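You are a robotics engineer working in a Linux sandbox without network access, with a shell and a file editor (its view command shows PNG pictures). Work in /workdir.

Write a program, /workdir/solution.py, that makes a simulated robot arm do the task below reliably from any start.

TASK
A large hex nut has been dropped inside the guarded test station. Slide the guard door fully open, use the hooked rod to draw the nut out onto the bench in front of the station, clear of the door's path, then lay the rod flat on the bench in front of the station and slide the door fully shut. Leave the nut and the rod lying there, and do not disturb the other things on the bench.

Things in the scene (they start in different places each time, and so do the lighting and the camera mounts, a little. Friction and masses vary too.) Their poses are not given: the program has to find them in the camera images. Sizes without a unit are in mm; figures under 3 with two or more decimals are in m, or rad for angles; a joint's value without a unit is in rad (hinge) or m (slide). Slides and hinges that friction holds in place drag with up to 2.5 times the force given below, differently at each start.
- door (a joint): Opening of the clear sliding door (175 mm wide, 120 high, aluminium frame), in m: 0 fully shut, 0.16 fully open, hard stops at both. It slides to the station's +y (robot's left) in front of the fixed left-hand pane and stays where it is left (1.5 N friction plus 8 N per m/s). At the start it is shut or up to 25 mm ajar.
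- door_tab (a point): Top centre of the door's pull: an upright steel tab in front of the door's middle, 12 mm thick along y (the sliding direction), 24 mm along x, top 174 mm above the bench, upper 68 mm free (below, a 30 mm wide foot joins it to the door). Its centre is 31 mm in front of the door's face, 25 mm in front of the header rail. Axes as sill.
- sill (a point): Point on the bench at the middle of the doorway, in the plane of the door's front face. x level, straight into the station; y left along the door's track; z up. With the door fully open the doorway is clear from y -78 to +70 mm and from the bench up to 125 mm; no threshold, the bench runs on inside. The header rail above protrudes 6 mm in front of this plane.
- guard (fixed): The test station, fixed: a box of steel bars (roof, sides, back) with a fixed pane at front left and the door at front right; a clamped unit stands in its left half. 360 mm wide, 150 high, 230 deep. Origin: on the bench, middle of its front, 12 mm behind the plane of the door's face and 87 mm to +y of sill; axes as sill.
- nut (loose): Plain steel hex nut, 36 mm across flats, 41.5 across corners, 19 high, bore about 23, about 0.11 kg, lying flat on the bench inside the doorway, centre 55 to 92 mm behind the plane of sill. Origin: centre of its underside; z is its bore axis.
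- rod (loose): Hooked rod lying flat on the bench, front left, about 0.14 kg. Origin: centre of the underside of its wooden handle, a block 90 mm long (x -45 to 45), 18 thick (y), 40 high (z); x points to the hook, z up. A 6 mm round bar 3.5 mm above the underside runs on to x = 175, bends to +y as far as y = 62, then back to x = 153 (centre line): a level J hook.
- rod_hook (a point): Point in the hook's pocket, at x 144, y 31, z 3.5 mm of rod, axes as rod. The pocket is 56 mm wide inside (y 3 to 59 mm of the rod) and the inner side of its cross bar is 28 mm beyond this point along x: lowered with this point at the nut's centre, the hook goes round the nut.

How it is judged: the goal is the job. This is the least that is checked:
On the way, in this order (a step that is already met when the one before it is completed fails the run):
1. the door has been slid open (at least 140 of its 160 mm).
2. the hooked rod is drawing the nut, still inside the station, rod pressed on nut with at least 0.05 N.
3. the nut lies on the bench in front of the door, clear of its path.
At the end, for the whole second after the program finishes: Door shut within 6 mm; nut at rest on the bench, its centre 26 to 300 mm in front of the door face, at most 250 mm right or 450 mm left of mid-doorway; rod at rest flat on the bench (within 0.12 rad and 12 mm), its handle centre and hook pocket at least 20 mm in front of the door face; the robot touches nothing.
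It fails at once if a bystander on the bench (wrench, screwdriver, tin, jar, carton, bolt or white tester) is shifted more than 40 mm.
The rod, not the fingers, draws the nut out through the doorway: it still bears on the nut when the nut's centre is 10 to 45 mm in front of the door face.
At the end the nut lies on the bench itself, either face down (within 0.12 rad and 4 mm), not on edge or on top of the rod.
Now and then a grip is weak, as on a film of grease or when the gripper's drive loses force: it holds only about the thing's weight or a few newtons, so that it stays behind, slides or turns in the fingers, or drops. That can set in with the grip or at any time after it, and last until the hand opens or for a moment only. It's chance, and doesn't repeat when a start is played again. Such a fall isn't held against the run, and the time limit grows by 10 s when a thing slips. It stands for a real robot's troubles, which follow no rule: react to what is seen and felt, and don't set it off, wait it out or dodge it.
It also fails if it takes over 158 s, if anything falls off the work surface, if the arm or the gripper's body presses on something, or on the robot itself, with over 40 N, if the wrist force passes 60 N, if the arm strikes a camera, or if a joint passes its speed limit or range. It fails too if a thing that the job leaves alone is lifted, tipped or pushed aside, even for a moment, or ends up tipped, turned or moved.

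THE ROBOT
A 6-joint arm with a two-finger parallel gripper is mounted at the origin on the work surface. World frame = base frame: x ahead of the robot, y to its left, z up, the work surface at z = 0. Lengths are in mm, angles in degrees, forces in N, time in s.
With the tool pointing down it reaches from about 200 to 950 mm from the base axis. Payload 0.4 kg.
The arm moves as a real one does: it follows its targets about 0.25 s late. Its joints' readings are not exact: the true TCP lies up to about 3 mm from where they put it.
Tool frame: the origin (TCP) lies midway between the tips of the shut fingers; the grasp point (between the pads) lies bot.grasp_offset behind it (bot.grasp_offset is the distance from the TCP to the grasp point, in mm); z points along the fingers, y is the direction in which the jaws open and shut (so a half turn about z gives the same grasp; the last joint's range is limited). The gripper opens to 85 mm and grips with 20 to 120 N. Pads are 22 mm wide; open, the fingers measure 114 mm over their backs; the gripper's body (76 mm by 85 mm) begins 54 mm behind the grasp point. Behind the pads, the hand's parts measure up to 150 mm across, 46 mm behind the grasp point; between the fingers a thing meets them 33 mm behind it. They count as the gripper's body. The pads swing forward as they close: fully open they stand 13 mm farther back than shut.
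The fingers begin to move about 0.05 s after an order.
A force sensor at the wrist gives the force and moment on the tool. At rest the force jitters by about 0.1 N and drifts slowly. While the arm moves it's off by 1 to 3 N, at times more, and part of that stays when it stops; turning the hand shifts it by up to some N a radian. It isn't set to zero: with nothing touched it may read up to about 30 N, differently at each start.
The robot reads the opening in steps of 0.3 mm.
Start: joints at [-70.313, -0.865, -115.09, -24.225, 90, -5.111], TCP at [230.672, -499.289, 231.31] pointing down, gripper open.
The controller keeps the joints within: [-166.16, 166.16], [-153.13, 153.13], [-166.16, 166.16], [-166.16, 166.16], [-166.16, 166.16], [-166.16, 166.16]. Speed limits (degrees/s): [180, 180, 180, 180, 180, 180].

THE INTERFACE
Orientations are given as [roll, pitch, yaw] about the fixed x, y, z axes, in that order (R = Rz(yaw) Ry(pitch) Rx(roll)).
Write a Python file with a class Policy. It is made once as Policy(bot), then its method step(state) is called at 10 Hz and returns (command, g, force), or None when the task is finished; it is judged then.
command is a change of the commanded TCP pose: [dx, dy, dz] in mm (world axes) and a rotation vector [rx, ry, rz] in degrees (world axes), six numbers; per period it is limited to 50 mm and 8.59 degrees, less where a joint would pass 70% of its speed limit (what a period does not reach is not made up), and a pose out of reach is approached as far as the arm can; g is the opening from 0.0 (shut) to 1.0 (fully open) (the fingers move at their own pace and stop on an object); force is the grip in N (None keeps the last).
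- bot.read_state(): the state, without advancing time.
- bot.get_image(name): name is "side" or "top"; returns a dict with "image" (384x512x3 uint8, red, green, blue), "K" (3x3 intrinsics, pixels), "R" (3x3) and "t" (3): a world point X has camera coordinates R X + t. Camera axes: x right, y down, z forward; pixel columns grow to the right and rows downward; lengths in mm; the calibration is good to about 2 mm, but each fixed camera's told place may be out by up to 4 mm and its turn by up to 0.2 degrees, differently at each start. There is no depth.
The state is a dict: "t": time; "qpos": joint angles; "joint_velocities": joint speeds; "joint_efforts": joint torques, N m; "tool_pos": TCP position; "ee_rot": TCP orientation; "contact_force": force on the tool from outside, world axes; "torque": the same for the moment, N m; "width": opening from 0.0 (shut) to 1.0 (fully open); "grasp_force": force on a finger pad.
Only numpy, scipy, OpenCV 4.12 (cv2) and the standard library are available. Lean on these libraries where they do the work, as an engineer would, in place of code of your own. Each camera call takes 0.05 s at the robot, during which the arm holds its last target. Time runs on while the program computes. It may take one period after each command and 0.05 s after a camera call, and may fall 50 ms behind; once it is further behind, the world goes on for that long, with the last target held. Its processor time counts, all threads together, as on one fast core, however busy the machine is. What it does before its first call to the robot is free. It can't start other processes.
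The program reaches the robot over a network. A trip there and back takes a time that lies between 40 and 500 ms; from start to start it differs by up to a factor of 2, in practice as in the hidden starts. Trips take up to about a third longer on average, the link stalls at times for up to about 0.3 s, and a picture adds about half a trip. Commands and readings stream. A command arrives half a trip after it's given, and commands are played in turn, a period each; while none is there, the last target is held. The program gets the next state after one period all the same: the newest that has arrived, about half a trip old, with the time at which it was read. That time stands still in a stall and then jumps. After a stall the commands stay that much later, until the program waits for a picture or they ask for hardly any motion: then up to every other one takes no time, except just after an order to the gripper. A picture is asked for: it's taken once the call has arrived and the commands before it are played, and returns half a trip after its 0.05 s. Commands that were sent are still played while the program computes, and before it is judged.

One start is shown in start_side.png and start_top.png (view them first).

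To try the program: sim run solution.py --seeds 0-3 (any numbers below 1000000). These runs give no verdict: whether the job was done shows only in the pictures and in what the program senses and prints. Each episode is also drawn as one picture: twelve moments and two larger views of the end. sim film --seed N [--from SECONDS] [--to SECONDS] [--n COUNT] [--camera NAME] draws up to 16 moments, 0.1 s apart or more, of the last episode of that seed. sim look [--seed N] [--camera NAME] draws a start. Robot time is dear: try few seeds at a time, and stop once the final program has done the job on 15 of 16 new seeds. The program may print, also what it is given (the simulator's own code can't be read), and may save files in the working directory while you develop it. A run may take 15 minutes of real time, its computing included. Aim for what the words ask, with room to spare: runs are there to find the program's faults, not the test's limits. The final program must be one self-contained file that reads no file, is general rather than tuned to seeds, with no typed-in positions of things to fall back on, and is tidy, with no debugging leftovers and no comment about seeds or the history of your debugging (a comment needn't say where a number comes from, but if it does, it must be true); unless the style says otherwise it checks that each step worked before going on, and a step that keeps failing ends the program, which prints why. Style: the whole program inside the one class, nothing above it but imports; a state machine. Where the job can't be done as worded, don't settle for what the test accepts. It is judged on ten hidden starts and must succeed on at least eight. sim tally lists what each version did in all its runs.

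```bash
cd /workdir; ls -la; sim --help; nproc; python3 --version
```

View /workdir/start_side.png

View /workdir/start_top.png

```text
total 532
drwxr-xr-x  3 agent agent   4096 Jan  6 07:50 .
drwxr-xr-x 23 root  root    4096 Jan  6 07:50 ..
drwxr-xr-x  2 agent agent   4096 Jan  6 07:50 pics
-rw-r--r--  1 agent agent 292983 Jan  1  1970 start_side.png
-rw-r--r--  1 agent agent 236096 Jan  1  1970 start_top.png
usage: sim [-h] {run,look,film,tally} ...

positional arguments:
  {run,look,film,tally}

options:
  -h, --help            show this help message and exit
4
Python 3.13.15
```

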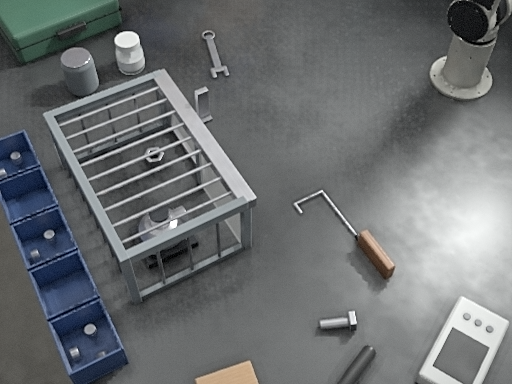

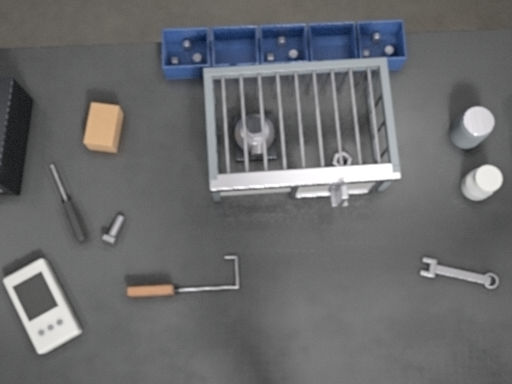

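```bash
cd /workdir; for c in run look film tally; do sim $c --help; done; ls pics; python3 -c "import cv2,scipy,numpy;print(cv2.__version__,scipy.__version__,numpy.__version__)"; pip list 2>/dev/null
```

```bash
cd /workdir; sim look --seed 1; sim look --seed 2 --camera top; ls -la pics
```

```text
usage: sim run [-h] [--seeds SEEDS] [--film] program

positional arguments:
  program

options:
  -h, --help     show this help message and exit
  --seeds SEEDS
  --film
usage: sim look [-h] [--seed SEED] [--camera CAMERA]

options:
  -h, --help       show this help message and exit
  --seed SEED
  --camera CAMERA
usage: sim film [-h] [--seed SEED] [--from START] [--to STOP] [--n N]
                [--camera CAMERA]

options:
  -h, --help       show this help message and exit
  --seed SEED
  --from START
  --to STOP
  --n N
  --camera CAMERA
usage: sim tally [-h] [program]

positional arguments:
  program

options:
  -h, --help  show this help message and exit
4.12.0 1.16.1 2.3.5
```

```text
picture: /workdir/pics/look_1.png
picture: /workdir/pics/look_2.png
total 532
drwxr-xr-x 2 agent agent   4096 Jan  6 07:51 .
drwxr-xr-x 3 agent agent   4096 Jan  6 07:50 ..
-rw-r--r-- 1 agent agent 296809 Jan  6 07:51 look_1.png
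-rw-r--r-- 1 agent agent 234218 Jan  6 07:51 look_2.png
```

```bash
cd /workdir; mkdir -p data dev; cat > dev/cap.py <<'E'
import numpy as np, pickle, os, time
class Policy:
    def __init__(s, bot):
        s.bot=bot
    def step(s, st):
        b=s.bot
        d={'st':st,'go':b.grasp_offset}
        for n in ('top','side'):
            d[n]=[b.get_image(n) for i in range(2)]
        d['st2']=b.read_state()
        import hashlib
        fn='/workdir/data/cap_%d.pkl'%time.time_ns()
        pickle.dump(d,open(fn,'wb'))
        print(fn, st, b.grasp_offset, d['st2']['t'], [a for a in dir(b) if a[0]!='_'])
        return None
E
time sim run dev/cap.py --seeds 0-1; ls data pics
```

```text
seed 0: ran (4.1 s)
  peaks (forces smoothed over 0.04 s; joint_speed as a share of its limit): {'wrist_N': 0.02, 'joint_speed': 0.0}
  printed:
    /workdir/data/cap_1799221916667570263.pkl {'t': 0.0, 'qpos': array([ -70.30957597,   -0.76158776, -115.09463217,  -23.99953102,
             89.92523873,   -5.11156884]), 'joint_velocities': array([ 0.07356171, -0.03414731, -0.10137537, -0.0550134 , -0.12336472,
            0.0180182 ]), 'joint_efforts': array([ 1.39677344e-02, -1.28577444e+01,  1.62560932e+01, -2.86393710e+00,
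           -2.42651210e-03,  6.77649482e-03]), 'tool_pos': array([ 230.15902435, -498.57788503,  229.62578593]), 'ee_rot': array([179.95525089,   0.3388479 , -65.19792184]), 'contact_force': array([  9.14793406,  17.82884525, -29.87904024]), 'torque': array([ 0.56138148, -0.02774087,  0.15607023]), 'grasp_force': 0.0, 'width': 1.0004683840749415} 18.700000000000003 2.5833 ['PlanningError', 'get_image', 'grasp_offset', 'read_state']
seed 1: ran (3.77 s)
  peaks (forces smoothed over 0.04 s; joint_speed as a share of its limit): {'wrist_N': 0.02, 'joint_speed': 0.0}
  printed:
    /workdir/data/cap_1799221916053547629.pkl {'t': 0.0, 'qpos': array([ -70.30920673,   -0.76124937, -115.09514712,  -23.99989857,
             89.92534304,   -5.11059216]), 'joint_velocities': array([-0.01699046,  0.02968565, -0.08206215, -0.00596475,  0.12861371,
            0.13227424]), 'joint_efforts': array([ 1.76773636e-02, -1.28801765e+01,  1.62645599e+01, -2.86139664e+00,
            1.64769328e-02,  1.58640718e-02]), 'tool_pos': array([ 230.16192273, -498.57436747,  229.61864755]), 'ee_rot': array([179.95539228,   0.33932172, -65.19852903]), 'contact_force': array([  2.72311647, -16.82099592,  -7.69997235]), 'torque': array([0.04713152, 0.00872641, 0.00808281]), 'grasp_force': 0.0, 'width': 1.0004683840749415} 18.700000000000003 2.2667 ['PlanningError', 'get_image', 'grasp_offset', 'read_state']
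2 run
data:
cap_1799221916053547629.pkl
cap_1799221916667570263.pkl

pics:
look_1.png
look_2.png

real	0m5.310s
user	0m0.017s
sys	0m0.013s
```

```bash
cd /workdir; sim run dev/cap.py --seeds 2-15 | grep -o "^seed.*\|/workdir/data[^ ]*\|[0-9.]* \['Pl" | paste - - - > /tmp/l; cat /tmp/l; mv data/cap_1799221916667570263.pkl data/s0.pkl; mv data/cap_1799221916053547629.pkl data/s1.pkl; awk '{gsub(":","",$2); print $6, "data/s"$2".pkl"}' /tmp/l | while read a b; do mv $a $b; done; ls data
python3 - <<'E'
import pickle,numpy as np,cv2
np.set_printoptions(precision=3,suppress=True)
D=[pickle.load(open(f'data/s{i}.pkl','rb')) for i in range(16)]
for d in D[:4]:
  for n in('top','side'):
    c=d[n][0];print(n,c['K'].ravel(),c['R'].ravel(),-c['R'].T@c['t'],c.keys(), np.abs(c['image'].astype(float)-d[n][1]['image']).mean())
for n in('top','side'):
  ims=[d[n][0]['image'][:,:,::-1] for d in D]
  cv2.imwrite(f'pics/all_{n}.png',np.vstack([np.hstack(ims[i*4:i*4+4]) for i in range(4)]))
E
```

```text
seed 2: ran (3.62 s)	/workdir/data/cap_1799221927909770433.pkl	2.15 ['Pl
seed 3: ran (4.72 s)	/workdir/data/cap_1799221929377241335.pkl	3.15 ['Pl
seed 4: ran (4.13 s)	/workdir/data/cap_1799221928856005586.pkl	2.55 ['Pl
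seed 5: ran (4.68 s)	/workdir/data/cap_1799221929002225337.pkl	3.0917 ['Pl
seed 6: ran (3.68 s)	/workdir/data/cap_1799221933540378827.pkl	2.2 ['Pl
seed 7: ran (5.09 s)	/workdir/data/cap_1799221936247895156.pkl	3.5083 ['Pl
seed 8: ran (5.08 s)	/workdir/data/cap_1799221936060331607.pkl	3.5167 ['Pl
seed 9: ran (3.64 s)	/workdir/data/cap_1799221935131986612.pkl	2.1417 ['Pl
seed 10: ran (3.65 s)	/workdir/data/cap_1799221939286484274.pkl	2.15 ['Pl
seed 11: ran (4.82 s)	/workdir/data/cap_1799221941537832520.pkl	3.125 ['Pl
seed 12: ran (4.38 s)	/workdir/data/cap_1799221942349174182.pkl	2.7 ['Pl
seed 13: ran (3.67 s)	/workdir/data/cap_1799221941759640957.pkl	2.1417 ['Pl
seed 14: ran (4.73 s)	/workdir/data/cap_1799221945513198113.pkl	3.125 ['Pl
seed 15: ran (3.75 s)	/workdir/data/cap_1799221946900452621.pkl	2.2667 ['Pl
s0.pkl
s1.pkl
s10.pkl
s11.pkl
s12.pkl
s13.pkl
s14.pkl
s15.pkl
s2.pkl
s3.pkl
s4.pkl
s5.pkl
s6.pkl
s7.pkl
s8.pkl
s9.pkl
top [608.867   0.    245.902   0.    608.867 204.621   0.      0.      1.   ] [ 0.012 -1.     0.001 -0.982 -0.012 -0.191  0.191  0.001 -0.982] [ 356.339   90.551 1256.711] dict_keys(['image', 'K', 'R', 't']) 1.7287105984157987
side [645.974   0.    261.228   0.    645.974 180.149   0.      0.      1.   ] [-0.877  0.481 -0.003  0.378  0.686 -0.621 -0.297 -0.546 -0.784] [ 924.203  720.297 1029.779] dict_keys(['image', 'K', 'R', 't']) 2.079103257921007
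top [608.867   0.    245.902   0.    608.867 204.621   0.      0.      1.   ] [ 0.014 -0.999  0.028 -0.98  -0.019 -0.196  0.196 -0.025 -0.98 ] [ 358.172  110.472 1240.187] dict_keys(['image', 'K', 'R', 't']) 1.6399112277560763
side [645.974   0.    261.228   0.    645.974 180.149   0.      0.      1.   ] [-0.855  0.519 -0.002  0.403  0.661 -0.633 -0.327 -0.542 -0.774] [ 940.626  717.94  1025.362] dict_keys(['image', 'K', 'R', 't']) 2.0464596218532987
top [608.867   0.    245.902   0.    608.867 204.621   0.      0.      1.   ] [ 0.003 -1.    -0.03  -0.982  0.003 -0.19   0.19   0.03  -0.981] [ 354.238   82.77  1239.199] dict_keys(['image', 'K', 'R', 't']) 1.7064378526475694
side [645.974   0.    261.228   0.    645.974 180.149   0.      0.      1.   ] [-0.879  0.477  0.011  0.367  0.69  -0.624 -0.306 -0.544 -0.782] [ 925.071  727.618 1033.13 ] dict_keys(['image', 'K', 'R', 't']) 2.2374759250217013
top [608.867   0.    245.902   0.    608.867 204.621   0.      0.      1.   ] [ 0.015 -1.    -0.005 -0.989 -0.014 -0.15   0.15   0.007 -0.989] [ 383.376   79.13  1272.53 ] dict_keys(['image', 'K', 'R', 't']) 1.6328294542100694
side [645.974   0.    261.228   0.    645.974 180.149   0.      0.      1.   ] [-0.859  0.513  0.006  0.399  0.676 -0.619 -0.321 -0.529 -0.785] [ 941.665  728.887 1021.632] dict_keys(['image', 'K', 'R', 't']) 2.1137763129340277
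```

View /workdir/pics/all_top.png

View /workdir/pics/all_side.png

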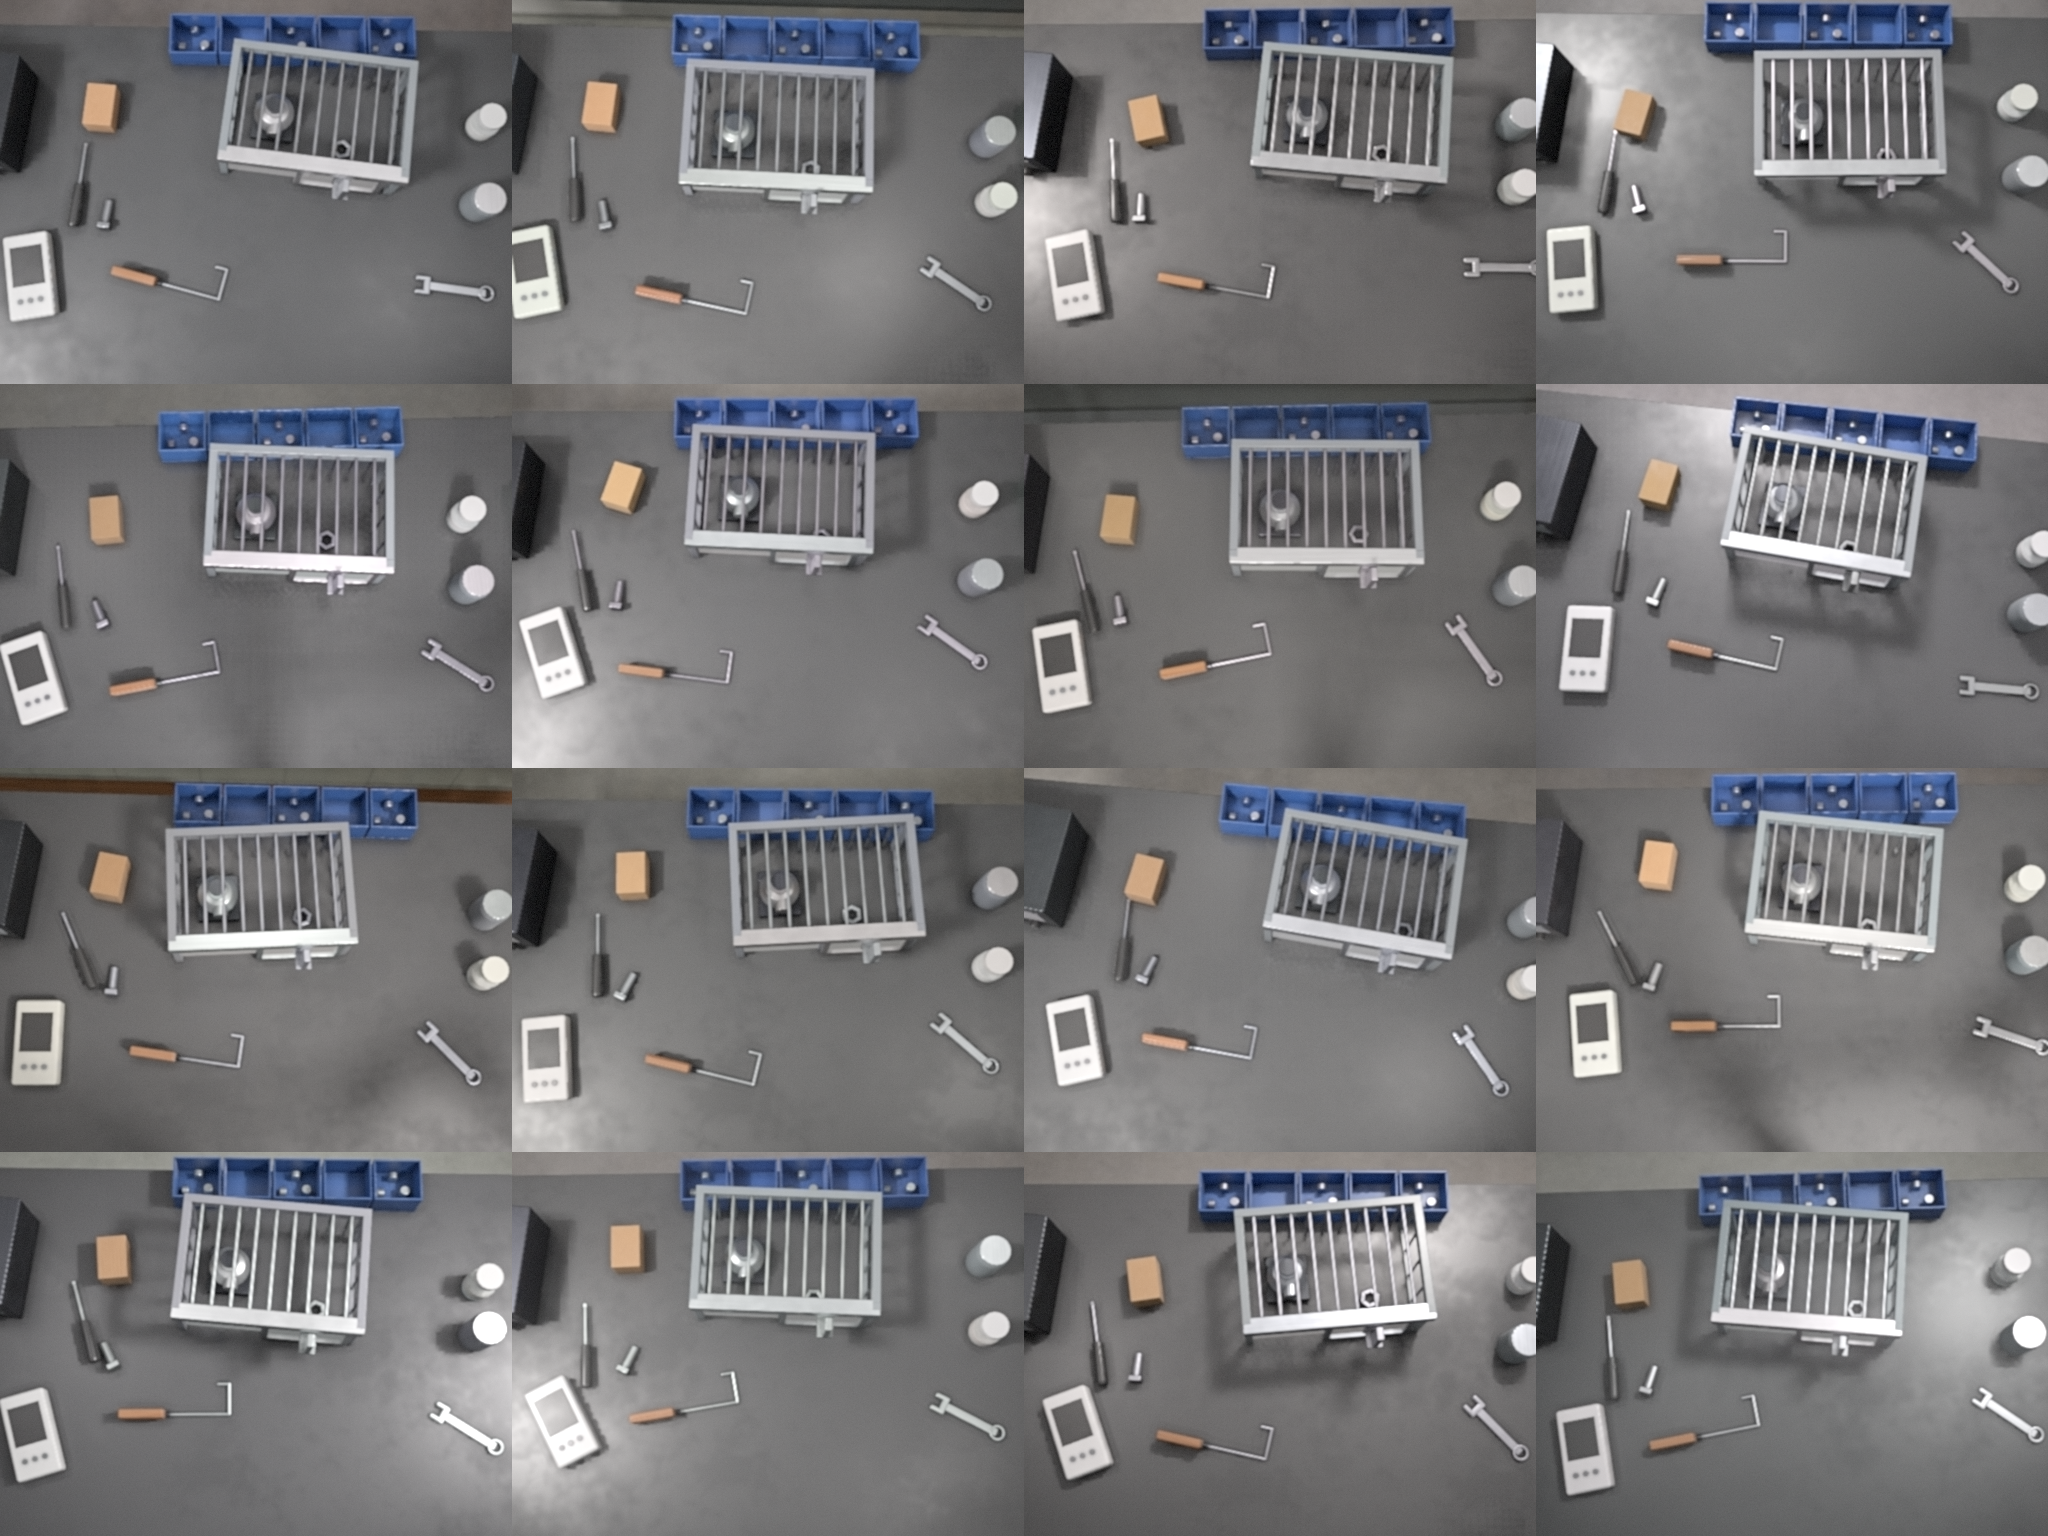

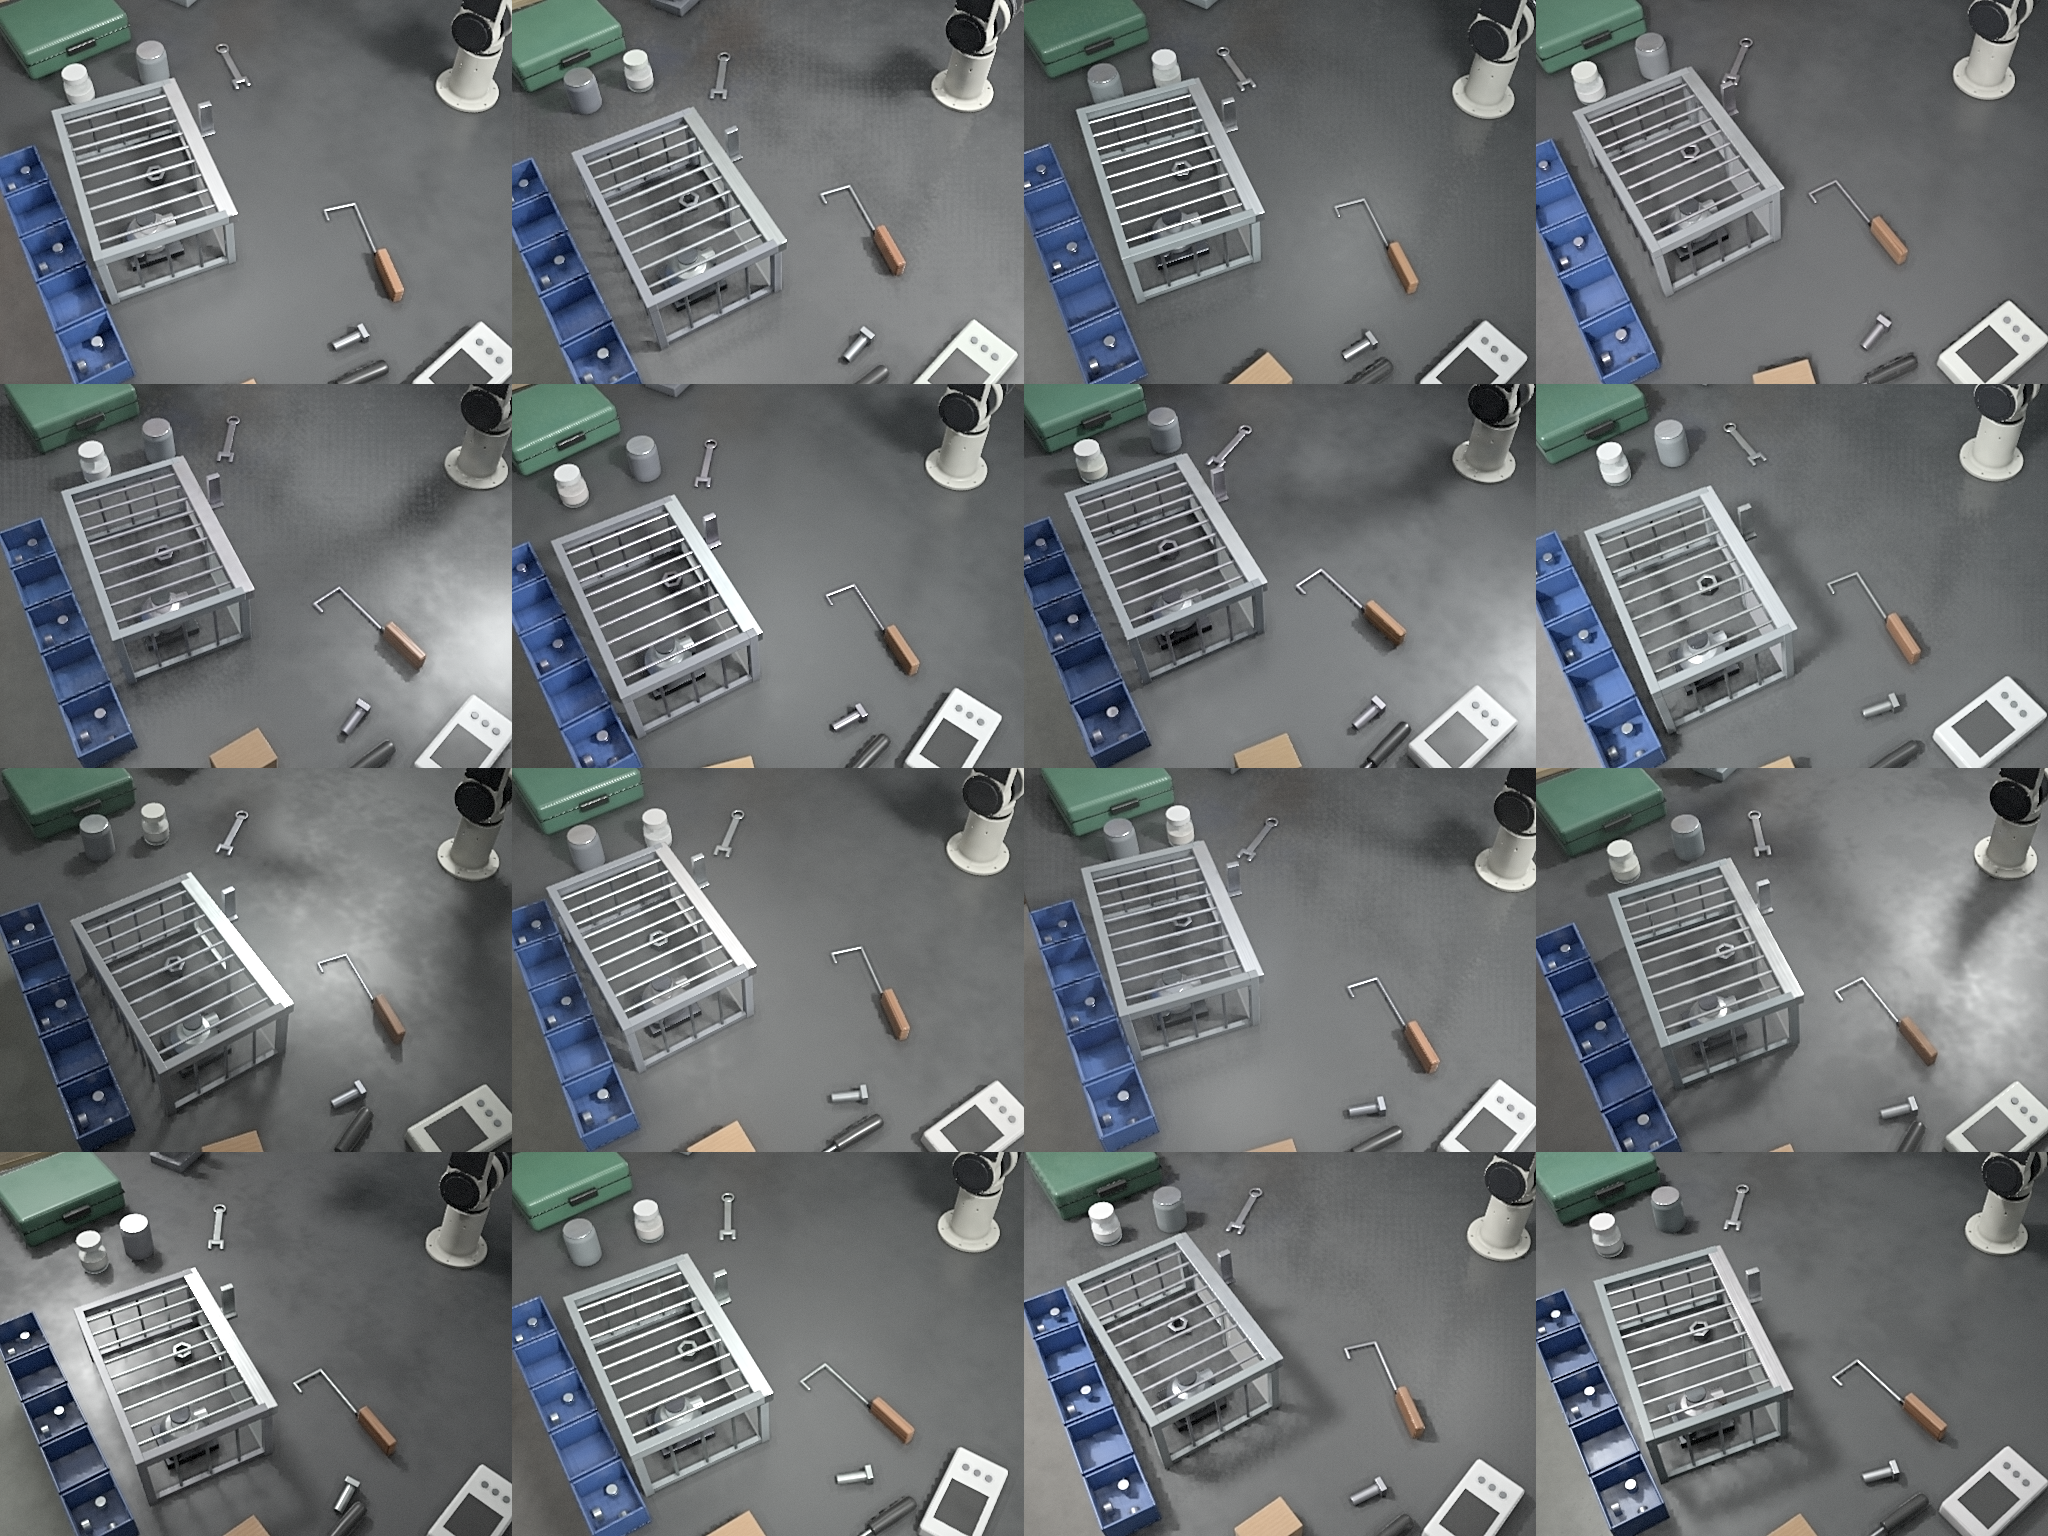

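```bash
cd /workdir; cat > dev/u.py <<'E'
import pickle,numpy as np,cv2
np.set_printoptions(precision=2,suppress=True,linewidth=160)
def load(i): return pickle.load(open(f'/workdir/data/s{i}.pkl','rb'))
def proj(c,P):
    q=(np.asarray(P,float)@c['R'].T+c['t'])@c['K'].T
    return q[...,:2]/q[...,2:]
def back(c,uv,z):
    C=-c['R'].T@c['t']; d=c['R'].T@np.linalg.solve(c['K'],[uv[0],uv[1],1]); return C+d*(z-C[2])/d[2]
def zoom(im,x0,y0,w,h,k): return cv2.resize(im[y0:y0+h,x0:x0+w,::-1],None,fx=k,fy=k,interpolation=cv2.INTER_CUBIC)
E
cd dev; python3 - <<'E'
from u import *
d=load(6)
a=zoom(d['top'][0]['image'],190,40,230,190,5);b=zoom(d['side'][0]['image'],30,55,230,260,5)
cv2.imwrite('../pics/a.png',a);cv2.imwrite('../pics/b.png',b)
E
```

View /workdir/pics/a.png

View /workdir/pics/b.png

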